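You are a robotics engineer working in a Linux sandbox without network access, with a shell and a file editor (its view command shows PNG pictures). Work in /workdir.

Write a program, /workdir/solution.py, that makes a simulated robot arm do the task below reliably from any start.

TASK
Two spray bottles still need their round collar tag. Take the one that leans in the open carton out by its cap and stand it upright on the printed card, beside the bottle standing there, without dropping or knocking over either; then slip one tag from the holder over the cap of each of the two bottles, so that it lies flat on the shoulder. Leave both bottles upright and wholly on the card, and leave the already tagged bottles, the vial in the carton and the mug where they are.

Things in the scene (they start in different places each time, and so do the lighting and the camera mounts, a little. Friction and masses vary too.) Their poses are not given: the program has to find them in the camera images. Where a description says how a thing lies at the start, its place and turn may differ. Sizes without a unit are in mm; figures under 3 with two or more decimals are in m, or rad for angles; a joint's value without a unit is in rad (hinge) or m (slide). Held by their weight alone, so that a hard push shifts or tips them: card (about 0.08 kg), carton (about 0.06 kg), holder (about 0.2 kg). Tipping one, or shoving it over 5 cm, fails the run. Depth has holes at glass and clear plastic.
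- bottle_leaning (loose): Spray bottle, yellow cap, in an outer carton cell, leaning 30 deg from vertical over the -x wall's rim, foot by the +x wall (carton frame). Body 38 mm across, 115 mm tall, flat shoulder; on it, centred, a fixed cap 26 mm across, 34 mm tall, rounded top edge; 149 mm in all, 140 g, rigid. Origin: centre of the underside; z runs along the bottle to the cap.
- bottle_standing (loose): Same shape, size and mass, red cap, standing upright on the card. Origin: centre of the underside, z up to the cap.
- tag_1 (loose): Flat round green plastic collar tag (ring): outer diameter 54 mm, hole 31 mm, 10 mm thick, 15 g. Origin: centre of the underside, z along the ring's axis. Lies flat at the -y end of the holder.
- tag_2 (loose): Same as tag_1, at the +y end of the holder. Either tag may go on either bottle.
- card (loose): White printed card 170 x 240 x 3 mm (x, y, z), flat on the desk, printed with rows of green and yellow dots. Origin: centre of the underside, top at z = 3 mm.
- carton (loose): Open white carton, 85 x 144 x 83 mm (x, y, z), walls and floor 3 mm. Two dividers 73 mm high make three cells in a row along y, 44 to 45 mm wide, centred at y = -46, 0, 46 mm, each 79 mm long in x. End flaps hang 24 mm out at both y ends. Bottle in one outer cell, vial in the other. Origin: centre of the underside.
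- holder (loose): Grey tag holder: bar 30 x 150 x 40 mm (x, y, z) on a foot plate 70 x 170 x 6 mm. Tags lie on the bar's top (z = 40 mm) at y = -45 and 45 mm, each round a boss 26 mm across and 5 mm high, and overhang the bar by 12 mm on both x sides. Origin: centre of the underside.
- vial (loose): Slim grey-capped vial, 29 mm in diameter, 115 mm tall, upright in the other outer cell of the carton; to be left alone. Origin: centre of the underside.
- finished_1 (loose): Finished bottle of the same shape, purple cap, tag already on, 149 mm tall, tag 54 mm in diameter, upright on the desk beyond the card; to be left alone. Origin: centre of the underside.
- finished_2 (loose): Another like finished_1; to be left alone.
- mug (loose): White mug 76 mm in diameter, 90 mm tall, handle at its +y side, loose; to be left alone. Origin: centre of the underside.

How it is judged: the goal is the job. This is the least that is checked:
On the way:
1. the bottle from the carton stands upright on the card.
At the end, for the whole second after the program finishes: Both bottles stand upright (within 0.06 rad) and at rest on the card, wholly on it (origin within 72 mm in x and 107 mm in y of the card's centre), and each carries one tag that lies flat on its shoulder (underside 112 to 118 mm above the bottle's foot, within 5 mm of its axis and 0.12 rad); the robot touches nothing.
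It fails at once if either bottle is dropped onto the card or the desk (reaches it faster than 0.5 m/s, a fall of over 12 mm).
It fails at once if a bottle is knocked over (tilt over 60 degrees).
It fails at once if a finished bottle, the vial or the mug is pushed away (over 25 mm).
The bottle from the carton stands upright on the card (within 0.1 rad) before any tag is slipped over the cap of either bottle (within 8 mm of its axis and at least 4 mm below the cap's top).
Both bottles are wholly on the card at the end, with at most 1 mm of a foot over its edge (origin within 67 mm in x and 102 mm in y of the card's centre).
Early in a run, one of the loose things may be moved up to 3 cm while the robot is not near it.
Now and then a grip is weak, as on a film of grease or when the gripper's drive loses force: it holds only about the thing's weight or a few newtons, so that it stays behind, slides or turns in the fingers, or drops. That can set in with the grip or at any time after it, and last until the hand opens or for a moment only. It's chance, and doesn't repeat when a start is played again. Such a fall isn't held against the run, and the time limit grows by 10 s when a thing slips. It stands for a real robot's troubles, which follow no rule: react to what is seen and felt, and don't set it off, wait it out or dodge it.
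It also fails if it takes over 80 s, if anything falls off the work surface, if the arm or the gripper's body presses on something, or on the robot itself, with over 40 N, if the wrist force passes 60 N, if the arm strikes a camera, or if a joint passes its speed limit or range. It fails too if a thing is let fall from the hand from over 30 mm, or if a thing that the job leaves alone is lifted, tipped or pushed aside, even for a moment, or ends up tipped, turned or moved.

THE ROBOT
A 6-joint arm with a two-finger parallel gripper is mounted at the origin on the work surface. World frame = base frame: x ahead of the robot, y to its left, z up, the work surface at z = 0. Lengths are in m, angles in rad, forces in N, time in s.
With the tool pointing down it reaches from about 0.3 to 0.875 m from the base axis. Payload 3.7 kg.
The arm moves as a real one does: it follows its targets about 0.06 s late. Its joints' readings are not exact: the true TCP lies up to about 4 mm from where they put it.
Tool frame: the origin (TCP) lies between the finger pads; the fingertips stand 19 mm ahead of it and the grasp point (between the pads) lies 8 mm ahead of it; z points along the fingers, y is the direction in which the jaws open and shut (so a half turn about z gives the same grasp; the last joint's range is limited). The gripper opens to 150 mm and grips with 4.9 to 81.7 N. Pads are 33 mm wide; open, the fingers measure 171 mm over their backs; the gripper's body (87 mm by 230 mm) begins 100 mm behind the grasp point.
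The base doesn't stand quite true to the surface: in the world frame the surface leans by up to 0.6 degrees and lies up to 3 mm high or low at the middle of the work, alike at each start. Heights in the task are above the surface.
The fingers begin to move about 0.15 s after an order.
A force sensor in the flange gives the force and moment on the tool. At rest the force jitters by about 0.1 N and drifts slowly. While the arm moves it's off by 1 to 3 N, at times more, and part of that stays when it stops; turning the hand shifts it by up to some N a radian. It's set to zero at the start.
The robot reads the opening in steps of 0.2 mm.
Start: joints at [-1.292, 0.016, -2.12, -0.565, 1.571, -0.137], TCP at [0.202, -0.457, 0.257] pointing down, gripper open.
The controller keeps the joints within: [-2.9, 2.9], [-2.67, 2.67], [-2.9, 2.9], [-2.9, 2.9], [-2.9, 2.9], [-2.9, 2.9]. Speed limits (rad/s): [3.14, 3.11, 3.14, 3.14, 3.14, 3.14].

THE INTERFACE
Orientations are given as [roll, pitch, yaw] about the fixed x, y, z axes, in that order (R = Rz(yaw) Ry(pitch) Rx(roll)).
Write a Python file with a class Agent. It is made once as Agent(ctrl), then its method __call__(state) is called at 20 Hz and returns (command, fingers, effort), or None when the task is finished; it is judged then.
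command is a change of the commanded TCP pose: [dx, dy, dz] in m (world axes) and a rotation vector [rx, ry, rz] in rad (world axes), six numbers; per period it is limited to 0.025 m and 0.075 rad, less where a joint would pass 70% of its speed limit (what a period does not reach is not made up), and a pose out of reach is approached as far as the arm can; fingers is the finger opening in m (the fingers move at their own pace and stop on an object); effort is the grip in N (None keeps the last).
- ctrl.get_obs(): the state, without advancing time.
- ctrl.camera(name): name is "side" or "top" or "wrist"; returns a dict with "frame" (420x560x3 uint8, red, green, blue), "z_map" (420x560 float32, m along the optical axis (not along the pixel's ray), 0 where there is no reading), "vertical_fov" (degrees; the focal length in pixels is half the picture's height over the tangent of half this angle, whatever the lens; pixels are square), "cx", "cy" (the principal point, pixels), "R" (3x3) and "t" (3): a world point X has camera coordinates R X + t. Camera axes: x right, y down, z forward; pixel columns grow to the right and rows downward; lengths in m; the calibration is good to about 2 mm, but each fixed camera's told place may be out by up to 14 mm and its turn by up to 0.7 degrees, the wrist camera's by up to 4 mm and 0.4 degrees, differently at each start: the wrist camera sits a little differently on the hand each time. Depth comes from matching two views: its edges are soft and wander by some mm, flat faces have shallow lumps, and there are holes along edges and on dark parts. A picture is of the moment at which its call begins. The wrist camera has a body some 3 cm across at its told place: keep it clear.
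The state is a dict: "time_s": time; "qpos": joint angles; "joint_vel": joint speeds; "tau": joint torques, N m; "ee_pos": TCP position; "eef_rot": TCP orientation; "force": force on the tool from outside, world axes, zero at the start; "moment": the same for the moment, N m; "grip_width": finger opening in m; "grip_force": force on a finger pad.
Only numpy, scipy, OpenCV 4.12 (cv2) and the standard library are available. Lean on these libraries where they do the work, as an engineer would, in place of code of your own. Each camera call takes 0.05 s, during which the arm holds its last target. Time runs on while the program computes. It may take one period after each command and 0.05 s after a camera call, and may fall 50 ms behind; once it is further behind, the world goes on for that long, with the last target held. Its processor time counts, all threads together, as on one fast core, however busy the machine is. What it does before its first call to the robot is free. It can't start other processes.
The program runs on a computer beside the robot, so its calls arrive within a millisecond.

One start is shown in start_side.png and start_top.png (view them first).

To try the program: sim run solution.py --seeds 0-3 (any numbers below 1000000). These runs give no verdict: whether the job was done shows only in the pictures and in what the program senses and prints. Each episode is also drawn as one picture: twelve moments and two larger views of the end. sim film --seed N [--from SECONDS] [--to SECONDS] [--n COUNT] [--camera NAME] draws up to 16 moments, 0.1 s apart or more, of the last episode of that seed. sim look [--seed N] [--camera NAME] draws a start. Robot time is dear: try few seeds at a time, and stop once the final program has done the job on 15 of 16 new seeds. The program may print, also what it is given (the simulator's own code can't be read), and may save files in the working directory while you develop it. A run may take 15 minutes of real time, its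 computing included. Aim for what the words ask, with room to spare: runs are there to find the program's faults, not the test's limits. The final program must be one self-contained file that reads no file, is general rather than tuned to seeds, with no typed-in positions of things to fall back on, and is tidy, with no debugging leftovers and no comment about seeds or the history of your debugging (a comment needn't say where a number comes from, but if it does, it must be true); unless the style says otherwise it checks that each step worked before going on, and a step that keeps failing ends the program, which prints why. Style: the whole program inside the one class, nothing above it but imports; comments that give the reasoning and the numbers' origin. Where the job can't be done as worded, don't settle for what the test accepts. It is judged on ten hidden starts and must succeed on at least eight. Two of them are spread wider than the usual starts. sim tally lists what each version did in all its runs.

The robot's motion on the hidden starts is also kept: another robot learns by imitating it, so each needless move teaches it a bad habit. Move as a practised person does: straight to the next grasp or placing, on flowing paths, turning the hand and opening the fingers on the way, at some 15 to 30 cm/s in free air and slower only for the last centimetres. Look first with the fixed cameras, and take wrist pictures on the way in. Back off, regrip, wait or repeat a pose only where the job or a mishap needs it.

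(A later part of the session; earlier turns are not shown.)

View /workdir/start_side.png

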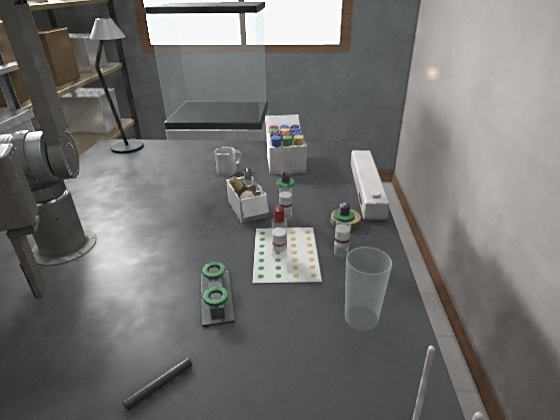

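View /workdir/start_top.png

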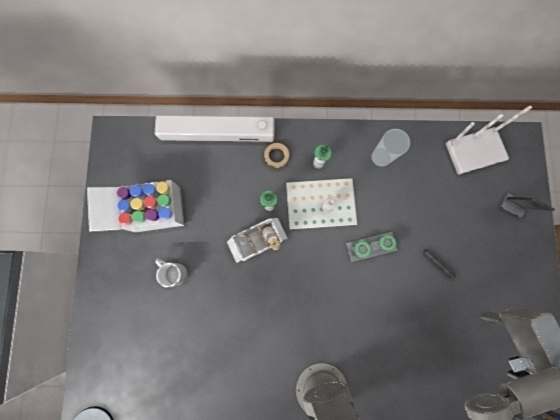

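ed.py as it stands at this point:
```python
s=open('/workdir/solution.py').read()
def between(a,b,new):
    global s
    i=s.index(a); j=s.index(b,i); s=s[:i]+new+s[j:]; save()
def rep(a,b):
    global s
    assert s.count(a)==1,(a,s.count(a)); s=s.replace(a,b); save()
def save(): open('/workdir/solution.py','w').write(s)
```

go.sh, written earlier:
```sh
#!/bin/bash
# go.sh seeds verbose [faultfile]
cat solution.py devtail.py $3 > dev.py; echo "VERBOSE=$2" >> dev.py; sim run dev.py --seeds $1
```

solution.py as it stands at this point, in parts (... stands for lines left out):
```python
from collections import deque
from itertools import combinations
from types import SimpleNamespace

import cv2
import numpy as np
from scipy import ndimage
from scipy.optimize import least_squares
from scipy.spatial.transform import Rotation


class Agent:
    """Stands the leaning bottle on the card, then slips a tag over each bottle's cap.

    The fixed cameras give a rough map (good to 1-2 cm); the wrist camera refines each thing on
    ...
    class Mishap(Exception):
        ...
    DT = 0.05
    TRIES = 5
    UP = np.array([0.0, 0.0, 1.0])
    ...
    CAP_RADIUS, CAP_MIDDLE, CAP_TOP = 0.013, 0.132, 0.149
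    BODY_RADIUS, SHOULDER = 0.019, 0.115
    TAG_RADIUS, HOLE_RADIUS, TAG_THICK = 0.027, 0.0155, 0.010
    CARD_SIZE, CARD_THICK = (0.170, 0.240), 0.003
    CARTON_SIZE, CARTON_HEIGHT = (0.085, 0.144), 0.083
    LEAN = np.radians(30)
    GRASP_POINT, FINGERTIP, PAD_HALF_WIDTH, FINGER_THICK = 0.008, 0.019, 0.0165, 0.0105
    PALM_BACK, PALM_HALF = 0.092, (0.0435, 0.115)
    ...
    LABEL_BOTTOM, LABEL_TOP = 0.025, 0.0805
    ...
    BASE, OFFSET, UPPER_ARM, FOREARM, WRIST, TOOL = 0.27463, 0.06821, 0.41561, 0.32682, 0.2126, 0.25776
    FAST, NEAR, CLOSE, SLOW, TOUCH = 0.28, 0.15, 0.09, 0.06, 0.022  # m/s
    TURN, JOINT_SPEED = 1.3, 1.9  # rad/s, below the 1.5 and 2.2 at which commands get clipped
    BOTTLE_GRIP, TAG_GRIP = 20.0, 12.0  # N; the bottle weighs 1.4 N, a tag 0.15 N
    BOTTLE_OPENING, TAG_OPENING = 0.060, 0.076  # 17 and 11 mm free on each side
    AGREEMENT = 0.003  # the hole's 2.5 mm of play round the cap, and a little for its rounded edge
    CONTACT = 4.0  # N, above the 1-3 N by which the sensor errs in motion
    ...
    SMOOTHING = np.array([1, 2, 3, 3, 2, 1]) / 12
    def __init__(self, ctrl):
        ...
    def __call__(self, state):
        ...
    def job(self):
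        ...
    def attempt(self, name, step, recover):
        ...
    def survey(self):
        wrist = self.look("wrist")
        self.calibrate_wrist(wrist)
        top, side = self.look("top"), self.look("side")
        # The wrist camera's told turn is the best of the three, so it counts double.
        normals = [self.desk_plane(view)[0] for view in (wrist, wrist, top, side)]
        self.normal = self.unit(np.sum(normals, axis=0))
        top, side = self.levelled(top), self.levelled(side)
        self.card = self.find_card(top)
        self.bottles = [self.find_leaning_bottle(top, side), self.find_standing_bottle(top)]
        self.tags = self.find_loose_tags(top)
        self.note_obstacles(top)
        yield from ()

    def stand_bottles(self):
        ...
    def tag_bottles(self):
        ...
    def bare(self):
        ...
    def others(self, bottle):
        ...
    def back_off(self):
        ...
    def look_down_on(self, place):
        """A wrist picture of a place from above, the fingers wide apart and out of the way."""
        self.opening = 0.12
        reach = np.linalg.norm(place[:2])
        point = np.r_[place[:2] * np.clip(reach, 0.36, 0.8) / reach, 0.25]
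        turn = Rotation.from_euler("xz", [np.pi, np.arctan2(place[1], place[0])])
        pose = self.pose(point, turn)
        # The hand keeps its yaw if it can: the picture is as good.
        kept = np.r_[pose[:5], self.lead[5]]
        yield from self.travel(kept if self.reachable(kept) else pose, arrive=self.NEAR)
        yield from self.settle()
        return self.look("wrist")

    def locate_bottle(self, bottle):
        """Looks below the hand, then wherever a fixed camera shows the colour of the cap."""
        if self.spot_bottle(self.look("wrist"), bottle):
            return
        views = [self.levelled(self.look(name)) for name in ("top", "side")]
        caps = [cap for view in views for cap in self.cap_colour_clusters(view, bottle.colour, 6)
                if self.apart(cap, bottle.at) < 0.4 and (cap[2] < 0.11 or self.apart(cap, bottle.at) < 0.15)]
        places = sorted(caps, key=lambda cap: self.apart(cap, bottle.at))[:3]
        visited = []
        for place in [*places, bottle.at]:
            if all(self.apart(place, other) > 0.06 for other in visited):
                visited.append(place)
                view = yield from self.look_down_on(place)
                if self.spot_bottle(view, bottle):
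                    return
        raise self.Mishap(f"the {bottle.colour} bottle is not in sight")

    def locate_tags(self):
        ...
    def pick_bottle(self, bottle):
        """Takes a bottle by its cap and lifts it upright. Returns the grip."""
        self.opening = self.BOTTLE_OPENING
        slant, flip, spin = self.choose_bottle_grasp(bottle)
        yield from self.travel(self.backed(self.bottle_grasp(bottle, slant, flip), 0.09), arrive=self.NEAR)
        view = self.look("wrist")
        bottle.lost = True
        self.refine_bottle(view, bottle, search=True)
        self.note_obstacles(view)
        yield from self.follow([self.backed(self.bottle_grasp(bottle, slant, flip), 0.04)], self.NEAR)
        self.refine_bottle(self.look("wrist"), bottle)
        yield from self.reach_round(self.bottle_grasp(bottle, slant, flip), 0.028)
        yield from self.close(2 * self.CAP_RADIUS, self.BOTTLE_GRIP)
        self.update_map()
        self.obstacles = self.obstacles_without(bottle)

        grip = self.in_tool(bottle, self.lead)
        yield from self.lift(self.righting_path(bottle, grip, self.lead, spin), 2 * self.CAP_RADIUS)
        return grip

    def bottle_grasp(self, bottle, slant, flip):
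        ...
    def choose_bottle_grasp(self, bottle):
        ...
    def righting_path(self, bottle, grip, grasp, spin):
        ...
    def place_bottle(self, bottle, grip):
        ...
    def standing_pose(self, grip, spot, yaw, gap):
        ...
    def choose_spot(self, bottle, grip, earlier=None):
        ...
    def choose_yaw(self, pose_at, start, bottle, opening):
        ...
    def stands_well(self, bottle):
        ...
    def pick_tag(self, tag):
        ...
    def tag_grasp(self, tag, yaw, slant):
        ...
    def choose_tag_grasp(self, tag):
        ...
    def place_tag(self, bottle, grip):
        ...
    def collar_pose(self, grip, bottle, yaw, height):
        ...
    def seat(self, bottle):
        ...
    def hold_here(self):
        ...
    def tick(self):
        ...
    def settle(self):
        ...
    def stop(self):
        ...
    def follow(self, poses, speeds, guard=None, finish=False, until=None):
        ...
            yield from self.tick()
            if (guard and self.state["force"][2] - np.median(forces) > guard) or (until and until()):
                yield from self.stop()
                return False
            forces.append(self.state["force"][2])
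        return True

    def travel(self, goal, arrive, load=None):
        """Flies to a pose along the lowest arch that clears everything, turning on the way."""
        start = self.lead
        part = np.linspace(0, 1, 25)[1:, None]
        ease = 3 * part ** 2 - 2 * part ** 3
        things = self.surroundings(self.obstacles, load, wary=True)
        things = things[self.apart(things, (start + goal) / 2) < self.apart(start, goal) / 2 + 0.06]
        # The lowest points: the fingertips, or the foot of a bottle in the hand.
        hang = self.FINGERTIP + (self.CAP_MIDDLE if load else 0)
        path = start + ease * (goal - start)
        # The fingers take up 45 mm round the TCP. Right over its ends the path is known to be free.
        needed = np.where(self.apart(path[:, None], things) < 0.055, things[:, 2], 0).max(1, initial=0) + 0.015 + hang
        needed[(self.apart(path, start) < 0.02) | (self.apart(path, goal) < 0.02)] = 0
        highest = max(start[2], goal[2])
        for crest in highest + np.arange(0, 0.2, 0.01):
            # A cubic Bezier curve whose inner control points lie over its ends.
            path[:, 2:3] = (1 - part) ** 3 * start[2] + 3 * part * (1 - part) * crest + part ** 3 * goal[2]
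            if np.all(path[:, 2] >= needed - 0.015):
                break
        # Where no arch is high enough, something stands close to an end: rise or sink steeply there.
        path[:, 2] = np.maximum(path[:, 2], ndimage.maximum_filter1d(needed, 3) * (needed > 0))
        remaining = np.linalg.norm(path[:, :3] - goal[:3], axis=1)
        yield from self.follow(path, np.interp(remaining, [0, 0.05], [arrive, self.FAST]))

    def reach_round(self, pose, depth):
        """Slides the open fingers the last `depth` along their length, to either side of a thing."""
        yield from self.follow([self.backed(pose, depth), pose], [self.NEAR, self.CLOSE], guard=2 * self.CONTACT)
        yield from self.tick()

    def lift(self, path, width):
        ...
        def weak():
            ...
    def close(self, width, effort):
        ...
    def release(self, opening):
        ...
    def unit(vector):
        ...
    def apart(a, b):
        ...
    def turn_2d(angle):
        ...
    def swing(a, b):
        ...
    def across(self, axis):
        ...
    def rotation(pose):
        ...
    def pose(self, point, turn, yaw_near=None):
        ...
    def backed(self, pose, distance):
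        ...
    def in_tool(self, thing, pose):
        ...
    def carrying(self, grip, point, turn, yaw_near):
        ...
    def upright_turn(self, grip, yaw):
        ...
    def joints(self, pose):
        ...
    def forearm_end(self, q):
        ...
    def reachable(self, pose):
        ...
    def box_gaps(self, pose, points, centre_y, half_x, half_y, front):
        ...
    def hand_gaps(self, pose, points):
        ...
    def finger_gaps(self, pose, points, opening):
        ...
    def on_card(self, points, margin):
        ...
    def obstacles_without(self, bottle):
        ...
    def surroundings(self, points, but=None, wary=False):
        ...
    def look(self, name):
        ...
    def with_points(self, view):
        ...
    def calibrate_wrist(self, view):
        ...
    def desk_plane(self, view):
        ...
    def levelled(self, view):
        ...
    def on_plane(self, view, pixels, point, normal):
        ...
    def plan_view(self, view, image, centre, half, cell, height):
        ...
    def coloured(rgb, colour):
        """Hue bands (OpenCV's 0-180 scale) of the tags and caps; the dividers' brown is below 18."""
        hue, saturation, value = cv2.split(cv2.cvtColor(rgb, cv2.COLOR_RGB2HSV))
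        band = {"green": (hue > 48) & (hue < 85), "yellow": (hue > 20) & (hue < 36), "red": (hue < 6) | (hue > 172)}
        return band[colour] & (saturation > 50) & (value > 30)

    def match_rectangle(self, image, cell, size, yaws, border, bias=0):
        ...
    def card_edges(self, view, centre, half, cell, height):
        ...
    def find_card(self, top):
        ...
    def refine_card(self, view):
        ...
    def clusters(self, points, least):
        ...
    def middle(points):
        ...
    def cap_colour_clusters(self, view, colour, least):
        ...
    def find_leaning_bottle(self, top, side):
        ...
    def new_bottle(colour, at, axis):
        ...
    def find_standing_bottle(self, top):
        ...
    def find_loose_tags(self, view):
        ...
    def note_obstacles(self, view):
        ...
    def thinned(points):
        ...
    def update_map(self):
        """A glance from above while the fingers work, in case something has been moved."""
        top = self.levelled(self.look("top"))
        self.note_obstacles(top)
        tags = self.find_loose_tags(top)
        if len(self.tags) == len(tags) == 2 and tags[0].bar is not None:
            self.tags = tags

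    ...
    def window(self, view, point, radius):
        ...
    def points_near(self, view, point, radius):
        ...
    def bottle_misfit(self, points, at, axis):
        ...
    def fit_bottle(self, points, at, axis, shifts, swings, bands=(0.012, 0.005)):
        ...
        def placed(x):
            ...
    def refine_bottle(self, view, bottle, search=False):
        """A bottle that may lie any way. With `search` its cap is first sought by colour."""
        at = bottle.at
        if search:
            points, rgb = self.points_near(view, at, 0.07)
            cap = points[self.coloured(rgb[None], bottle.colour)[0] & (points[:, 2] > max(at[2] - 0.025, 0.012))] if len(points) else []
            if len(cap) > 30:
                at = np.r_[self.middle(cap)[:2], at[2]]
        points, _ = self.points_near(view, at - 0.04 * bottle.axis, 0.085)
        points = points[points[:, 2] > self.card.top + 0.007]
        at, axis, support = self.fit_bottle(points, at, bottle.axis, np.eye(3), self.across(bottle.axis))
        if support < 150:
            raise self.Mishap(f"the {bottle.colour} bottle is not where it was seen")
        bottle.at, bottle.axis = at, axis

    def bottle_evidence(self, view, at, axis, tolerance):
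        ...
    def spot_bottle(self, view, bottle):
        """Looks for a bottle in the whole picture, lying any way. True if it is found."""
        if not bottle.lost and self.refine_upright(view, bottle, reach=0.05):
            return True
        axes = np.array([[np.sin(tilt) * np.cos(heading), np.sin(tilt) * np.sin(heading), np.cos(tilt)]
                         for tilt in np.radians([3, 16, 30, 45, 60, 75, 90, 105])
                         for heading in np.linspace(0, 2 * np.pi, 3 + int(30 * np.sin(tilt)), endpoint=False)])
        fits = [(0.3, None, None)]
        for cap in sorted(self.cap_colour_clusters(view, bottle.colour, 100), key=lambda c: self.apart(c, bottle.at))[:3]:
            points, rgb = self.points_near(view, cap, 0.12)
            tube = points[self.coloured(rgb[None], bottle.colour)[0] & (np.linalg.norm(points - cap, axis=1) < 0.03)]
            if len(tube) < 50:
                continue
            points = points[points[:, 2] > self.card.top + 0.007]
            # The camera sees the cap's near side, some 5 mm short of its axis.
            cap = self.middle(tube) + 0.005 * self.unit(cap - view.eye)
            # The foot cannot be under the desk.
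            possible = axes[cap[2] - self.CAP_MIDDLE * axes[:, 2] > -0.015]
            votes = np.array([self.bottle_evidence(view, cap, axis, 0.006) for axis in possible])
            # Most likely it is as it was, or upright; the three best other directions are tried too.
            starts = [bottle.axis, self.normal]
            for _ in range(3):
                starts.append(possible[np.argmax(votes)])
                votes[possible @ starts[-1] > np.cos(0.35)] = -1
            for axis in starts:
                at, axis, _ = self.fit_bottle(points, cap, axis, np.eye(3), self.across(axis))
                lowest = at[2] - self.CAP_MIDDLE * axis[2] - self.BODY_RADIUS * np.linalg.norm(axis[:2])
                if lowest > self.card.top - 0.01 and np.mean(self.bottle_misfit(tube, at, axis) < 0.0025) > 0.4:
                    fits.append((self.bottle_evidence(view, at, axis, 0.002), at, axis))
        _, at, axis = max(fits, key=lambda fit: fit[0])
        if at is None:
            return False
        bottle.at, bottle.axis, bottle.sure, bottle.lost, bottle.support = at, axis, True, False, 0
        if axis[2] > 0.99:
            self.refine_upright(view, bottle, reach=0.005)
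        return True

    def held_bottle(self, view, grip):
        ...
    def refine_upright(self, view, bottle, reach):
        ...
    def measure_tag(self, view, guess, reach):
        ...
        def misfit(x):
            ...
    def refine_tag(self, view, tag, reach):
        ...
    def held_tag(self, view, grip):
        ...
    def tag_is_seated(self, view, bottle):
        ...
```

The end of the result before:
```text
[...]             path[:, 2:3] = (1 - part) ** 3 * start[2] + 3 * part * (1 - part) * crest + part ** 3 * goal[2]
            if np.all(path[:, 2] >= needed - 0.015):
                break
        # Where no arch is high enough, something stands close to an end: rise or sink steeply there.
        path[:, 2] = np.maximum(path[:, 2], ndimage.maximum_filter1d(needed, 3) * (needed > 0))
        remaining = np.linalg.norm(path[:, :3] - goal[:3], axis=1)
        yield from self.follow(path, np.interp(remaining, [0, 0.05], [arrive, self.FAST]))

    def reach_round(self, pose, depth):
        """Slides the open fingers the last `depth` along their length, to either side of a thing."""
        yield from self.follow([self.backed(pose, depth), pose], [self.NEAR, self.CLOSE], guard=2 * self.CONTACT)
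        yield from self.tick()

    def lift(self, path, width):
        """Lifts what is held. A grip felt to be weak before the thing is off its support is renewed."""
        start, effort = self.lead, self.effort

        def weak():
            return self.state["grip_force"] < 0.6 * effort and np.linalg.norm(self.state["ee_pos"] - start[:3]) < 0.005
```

```bash
cd /workdir; cat > p.py <<'E'
from ed import *
between("    def travel(","    def reach_round(",'''    def travel(self, goal, load=None):
        """Flies to a pose along the lowest arch that clears everything, turning on the way."""
        start = self.lead
        # A cubic Bezier curve whose inner control points lie over its ends, level with the higher.
        part = np.linspace(0, 1, 25)
        ease = 3 * part ** 2 - 2 * part ** 3
        path = start + ease[:, None] * (goal - start)
        path[:, 2] = (1 - part) ** 3 * start[2] + 3 * part * (1 - part) * max(start[2], goal[2]) + part ** 3 * goal[2]

        things = self.surroundings(self.obstacles, load, wary=True)
        things = things[self.apart(things, (start + goal) / 2) < self.apart(start, goal) / 2 + 0.06]
        # The fingertips, or the foot of a carried bottle, pass 15 mm over all within 55 mm of them.
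        hang = self.FINGERTIP + (self.CAP_MIDDLE if load else 0) + 0.015
        needed = np.where(self.apart(path[:, None], things) < 0.055, things[:, 2], 0).max(1, initial=0) + hang
        # Right over its ends the way is known to be free.
        away = (self.apart(path, start) > 0.02) & (self.apart(path, goal) > 0.02)
        heights = np.where(away, np.maximum(path[:, 2], needed), path[:, 2])
        # A string drawn taut over these heights, so that the hand does not dip between things.
        hull = ConvexHull(np.c_[np.r_[ease, 0, 1], np.r_[heights, -1, -1]]).vertices
        hull = np.sort(hull[hull < len(ease)])
        path[:, 2] = np.interp(ease, ease[hull], heights[hull])
        remaining = np.linalg.norm(path[1:, :3] - goal[:3], axis=1)
        yield from self.follow(path[1:], np.interp(remaining, [0, 0.05], [self.NEAR, self.FAST]))

''')
import ed
ed.s=ed.s.replace(", arrive=self.NEAR",""); save()
rep("from scipy.spatial.transform","from scipy.spatial import ConvexHull\nfrom scipy.spatial.transform")
between("        caps = [cap for view in views","        visited = []",'''        caps = [cap for view in views for cap in self.cap_colour_clusters(view, bottle.colour, 6)]
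        # A fallen bottle may have rolled some way; a cap that is still high cannot be far off.
        caps = [cap for cap in caps if self.apart(cap, self.lead) < (0.45 if cap[2] < 0.11 else 0.2)]
        places = sorted(caps, key=lambda cap: self.apart(cap, self.lead))[:3]
''')
rep("        for cap in sorted(self.cap_colour_clusters(view, bottle.colour, 100), key=lambda c: self.apart(c, bottle.at))[:3]:","        for cap in self.cap_colour_clusters(view, bottle.colour, 100)[:3]:")
rep('''        hue, saturation, value = cv2.split''','''        if not rgb.size:
            return np.zeros(rgb.shape[:2], bool)
        hue, saturation, value = cv2.split''')
rep('''        self.note_obstacles(top)
        yield from ()''','''        self.note_obstacles(top)
        yield from self.tick()''')
rep('''            cap = points[self.coloured(rgb[None], bottle.colour)[0] & (points[:, 2] > max(at[2] - 0.025, 0.012))] if len(points) else []''','''            cap = points[self.coloured(rgb[None], bottle.colour)[0] & (points[:, 2] > max(at[2] - 0.025, 0.012))]''')
E
python3 p.py
cat > fc.py <<'E'
A2=Agent
class Agent(A2):
    weak=[1,3]; n=0; was=False; t0=0; moved=False; jam=True
    def __call__(s,st):
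        h=s.held_width is not None
        if h and not s.was: s.n+=1; s.t0=st['time_s']
        s.was=h
        if h and s.n in (1,4) and st['time_s']-s.t0>0.14: st=dict(st,grip_force=4.)
        return A2.__call__(s,st)
    def stands_well(s,b):
        if b.colour=='red' and not s.moved: s.moved=True; return False
        return A2.stands_well(s,b)
    def held_tag(s,v,g):
        g=A2.held_tag(s,v,g)
        if s.jam: s.jam=False; g.at=g.at+[.007,0,0]
        return g
E
./go.sh 12 1 fc.py; ./go.sh 11 0 fb.py
```

```text
seed 12: ran (28.52 s, 0.23 s of it while the program computed)
  peaks (forces smoothed over 0.04 s; joint_speed as a share of its limit): {'wrist_N': 10.25, 'joint_speed': 0.6}
  printed:
    3.6 s: the grip is weak, gripping again
    15.7 s: the grip is weak, gripping again
    rec 8927161 t 27.1
    0.00 find_loose_tags top['at[546.  327.3  38.9] ax[0.1 0.4]', 'at[506.6 410.2  41.3] ax[0.1 0.4]']
    0.42 choose_bottle_grasp [20.  0.  0.]
    1.98 refine_bottle at[ 582.4 -271.8  132.3] ax[-28.3   7.4] sup2547
    2.33 refine_bottle at[ 581.8 -272.1  132.3] ax[-28.8   6.3] sup3444
    3.27 find_loose_tags top['at[545.9 327.6  38.7] ax[0.1 0.4]', 'at[507.1 410.8  40.2] ax[0.1 0.4]']
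    4.88 choose_yaw -12
    4.88 choose_spot [580.4  -9.6] -12
    6.17 refine_card [591.3  62. ] -0.10 8.1
    6.17 refine_upright red True at[638.7  65.1 139.3] ax[0.1 0.4] sup3615
    6.28 held_bottle at[ 1.2  0.  11.3] ax[-19.6   0. ] -> at[3.  0.  9.1] ax[-16.5   0. ] sup5184
    6.28 choose_yaw -12
    6.28 choose_spot [584.   -7.6] -12
    6.58 held_bottle at[3.  0.  9.1] ax[-16.5   0. ] -> at[3.1 0.  9.3] ax[-16.8   0. ] sup5252
    7.83 find_loose_tags top['at[545.9 327.2  38.9] ax[0.1 0.4]', 'at[506.9 410.1  42. ] ax[0.1 0.4]']
    8.32 refine_upright yellow True at[584.   -6.9 139.6] ax[0.1 0.4] sup3984
    8.32 refine_upright red True at[638.4  65.3 139.1] ax[0.1 0.4] sup5124
    8.32 choose_bottle_grasp [20.  0.  0.]
    8.82 refine_bottle at[638.3  66.1 139. ] ax[-0.5  0.3] sup2732
    9.22 refine_bottle at[637.9  65.6 138.9] ax[-0.4 -0.2] sup3382
    10.18 find_loose_tags top['at[545.9 327.   40.1] ax[0.1 0.4]', 'at[507.2 409.8  41.7] ax[0.1 0.4]']
    10.62 choose_yaw 6
    10.62 choose_spot [608.3  80.3] 6
    10.97 refine_card [591.3  65. ] -0.07 7.7
    10.97 refine_upright yellow True at[583.9  -6.6 139.5] ax[0.1 0.4] sup2506
    11.07 held_bottle at[ 1.2  0.  11.3] ax[-19.6   0. ] -> at[ 1.5  0.  11.3] ax[-19.4   0. ] sup5303
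    11.07 choose_yaw 6
    11.07 choose_spot [607.6  83.9] 6
    11.43 held_bottle at[ 1.5  0.  11.3] ax[-19.4   0. ] -> at[ 1.4  0.  11.2] ax[-19.6   0. ] sup5275
    12.68 find_loose_tags top['at[545.4 327.9  38.6] ax[0.1 0.4]', 'at[506.7 410.6  40.3] ax[0.1 0.4]']
    13.18 refine_upright red True at[608.2  83.8 138.6] ax[0.1 0.4] sup4230
    13.18 refine_upright yellow True at[583.8  -6.6 139.4] ax[0.1 0.4] sup3960
    13.18 choose_tag_grasp [-54.3   0. ] bar 2.008624261299115
    14.28 measure_tag at[549.1 327.1  47.1] ax[0.2 0.5]
    16.52 choose_yaw -54
    17.98 measure_tag at[580.9  25.8 202.3] ax[-0.2 -0.1]
    17.98 held_tag at[ 0.  -0.  15.5] ax[0. 0.] -> at[ 6.6 -0.1 15.3] ax[0. 0.]
    17.98 refine_upright yellow True at[583.8  -6.5 139.4] ax[0.1 0.4] sup1513
    20.12 measure_tag at[583.4  -5.1 127.2] ax[0.4 0.1]
    20.12 choose_tag_grasp [-84.3   0. ] bar 2.008624261299115
    21.77 measure_tag at[510.  408.3  46.7] ax[-0.3  0.6]
    23.23 choose_yaw -84
    24.68 measure_tag at[599.4 114.8 202.4] ax[-0.  -0.2]
    24.68 held_tag at[-0.  -0.  15.5] ax[0. 0.] -> at[-0.1 -0.1 15.3] ax[0. 0.]
    24.68 refine_upright red True at[608.3  84.1 138.6] ax[0.1 0.4] sup1530
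    26.82 measure_tag at[608.2  83.9 126.5] ax[0.  0.6]
seed 12 drawn, picture: /workdir/pics/film_29_12.png
1 run
seed 11: ran (28.77 s, 0.22 s of it while the program computed)
  peaks (forces smoothed over 0.04 s; joint_speed as a share of its limit): {'wrist_N': 11.43, 'joint_speed': 0.59}
  printed:
    inject 12.17 [ 541.3 -215.9  175.8]
    12.7 s, trying to tag the bottles: it slipped out of the fingers
    inject 25.82 [ 541.2 -109.6  215.4]
    26.3 s, trying to tag the bottles: it slipped out of the fingers
    rec 8963357 t 27.3
seed 11 drawn, picture: /workdir/pics/film_30_11.png
1 run
```

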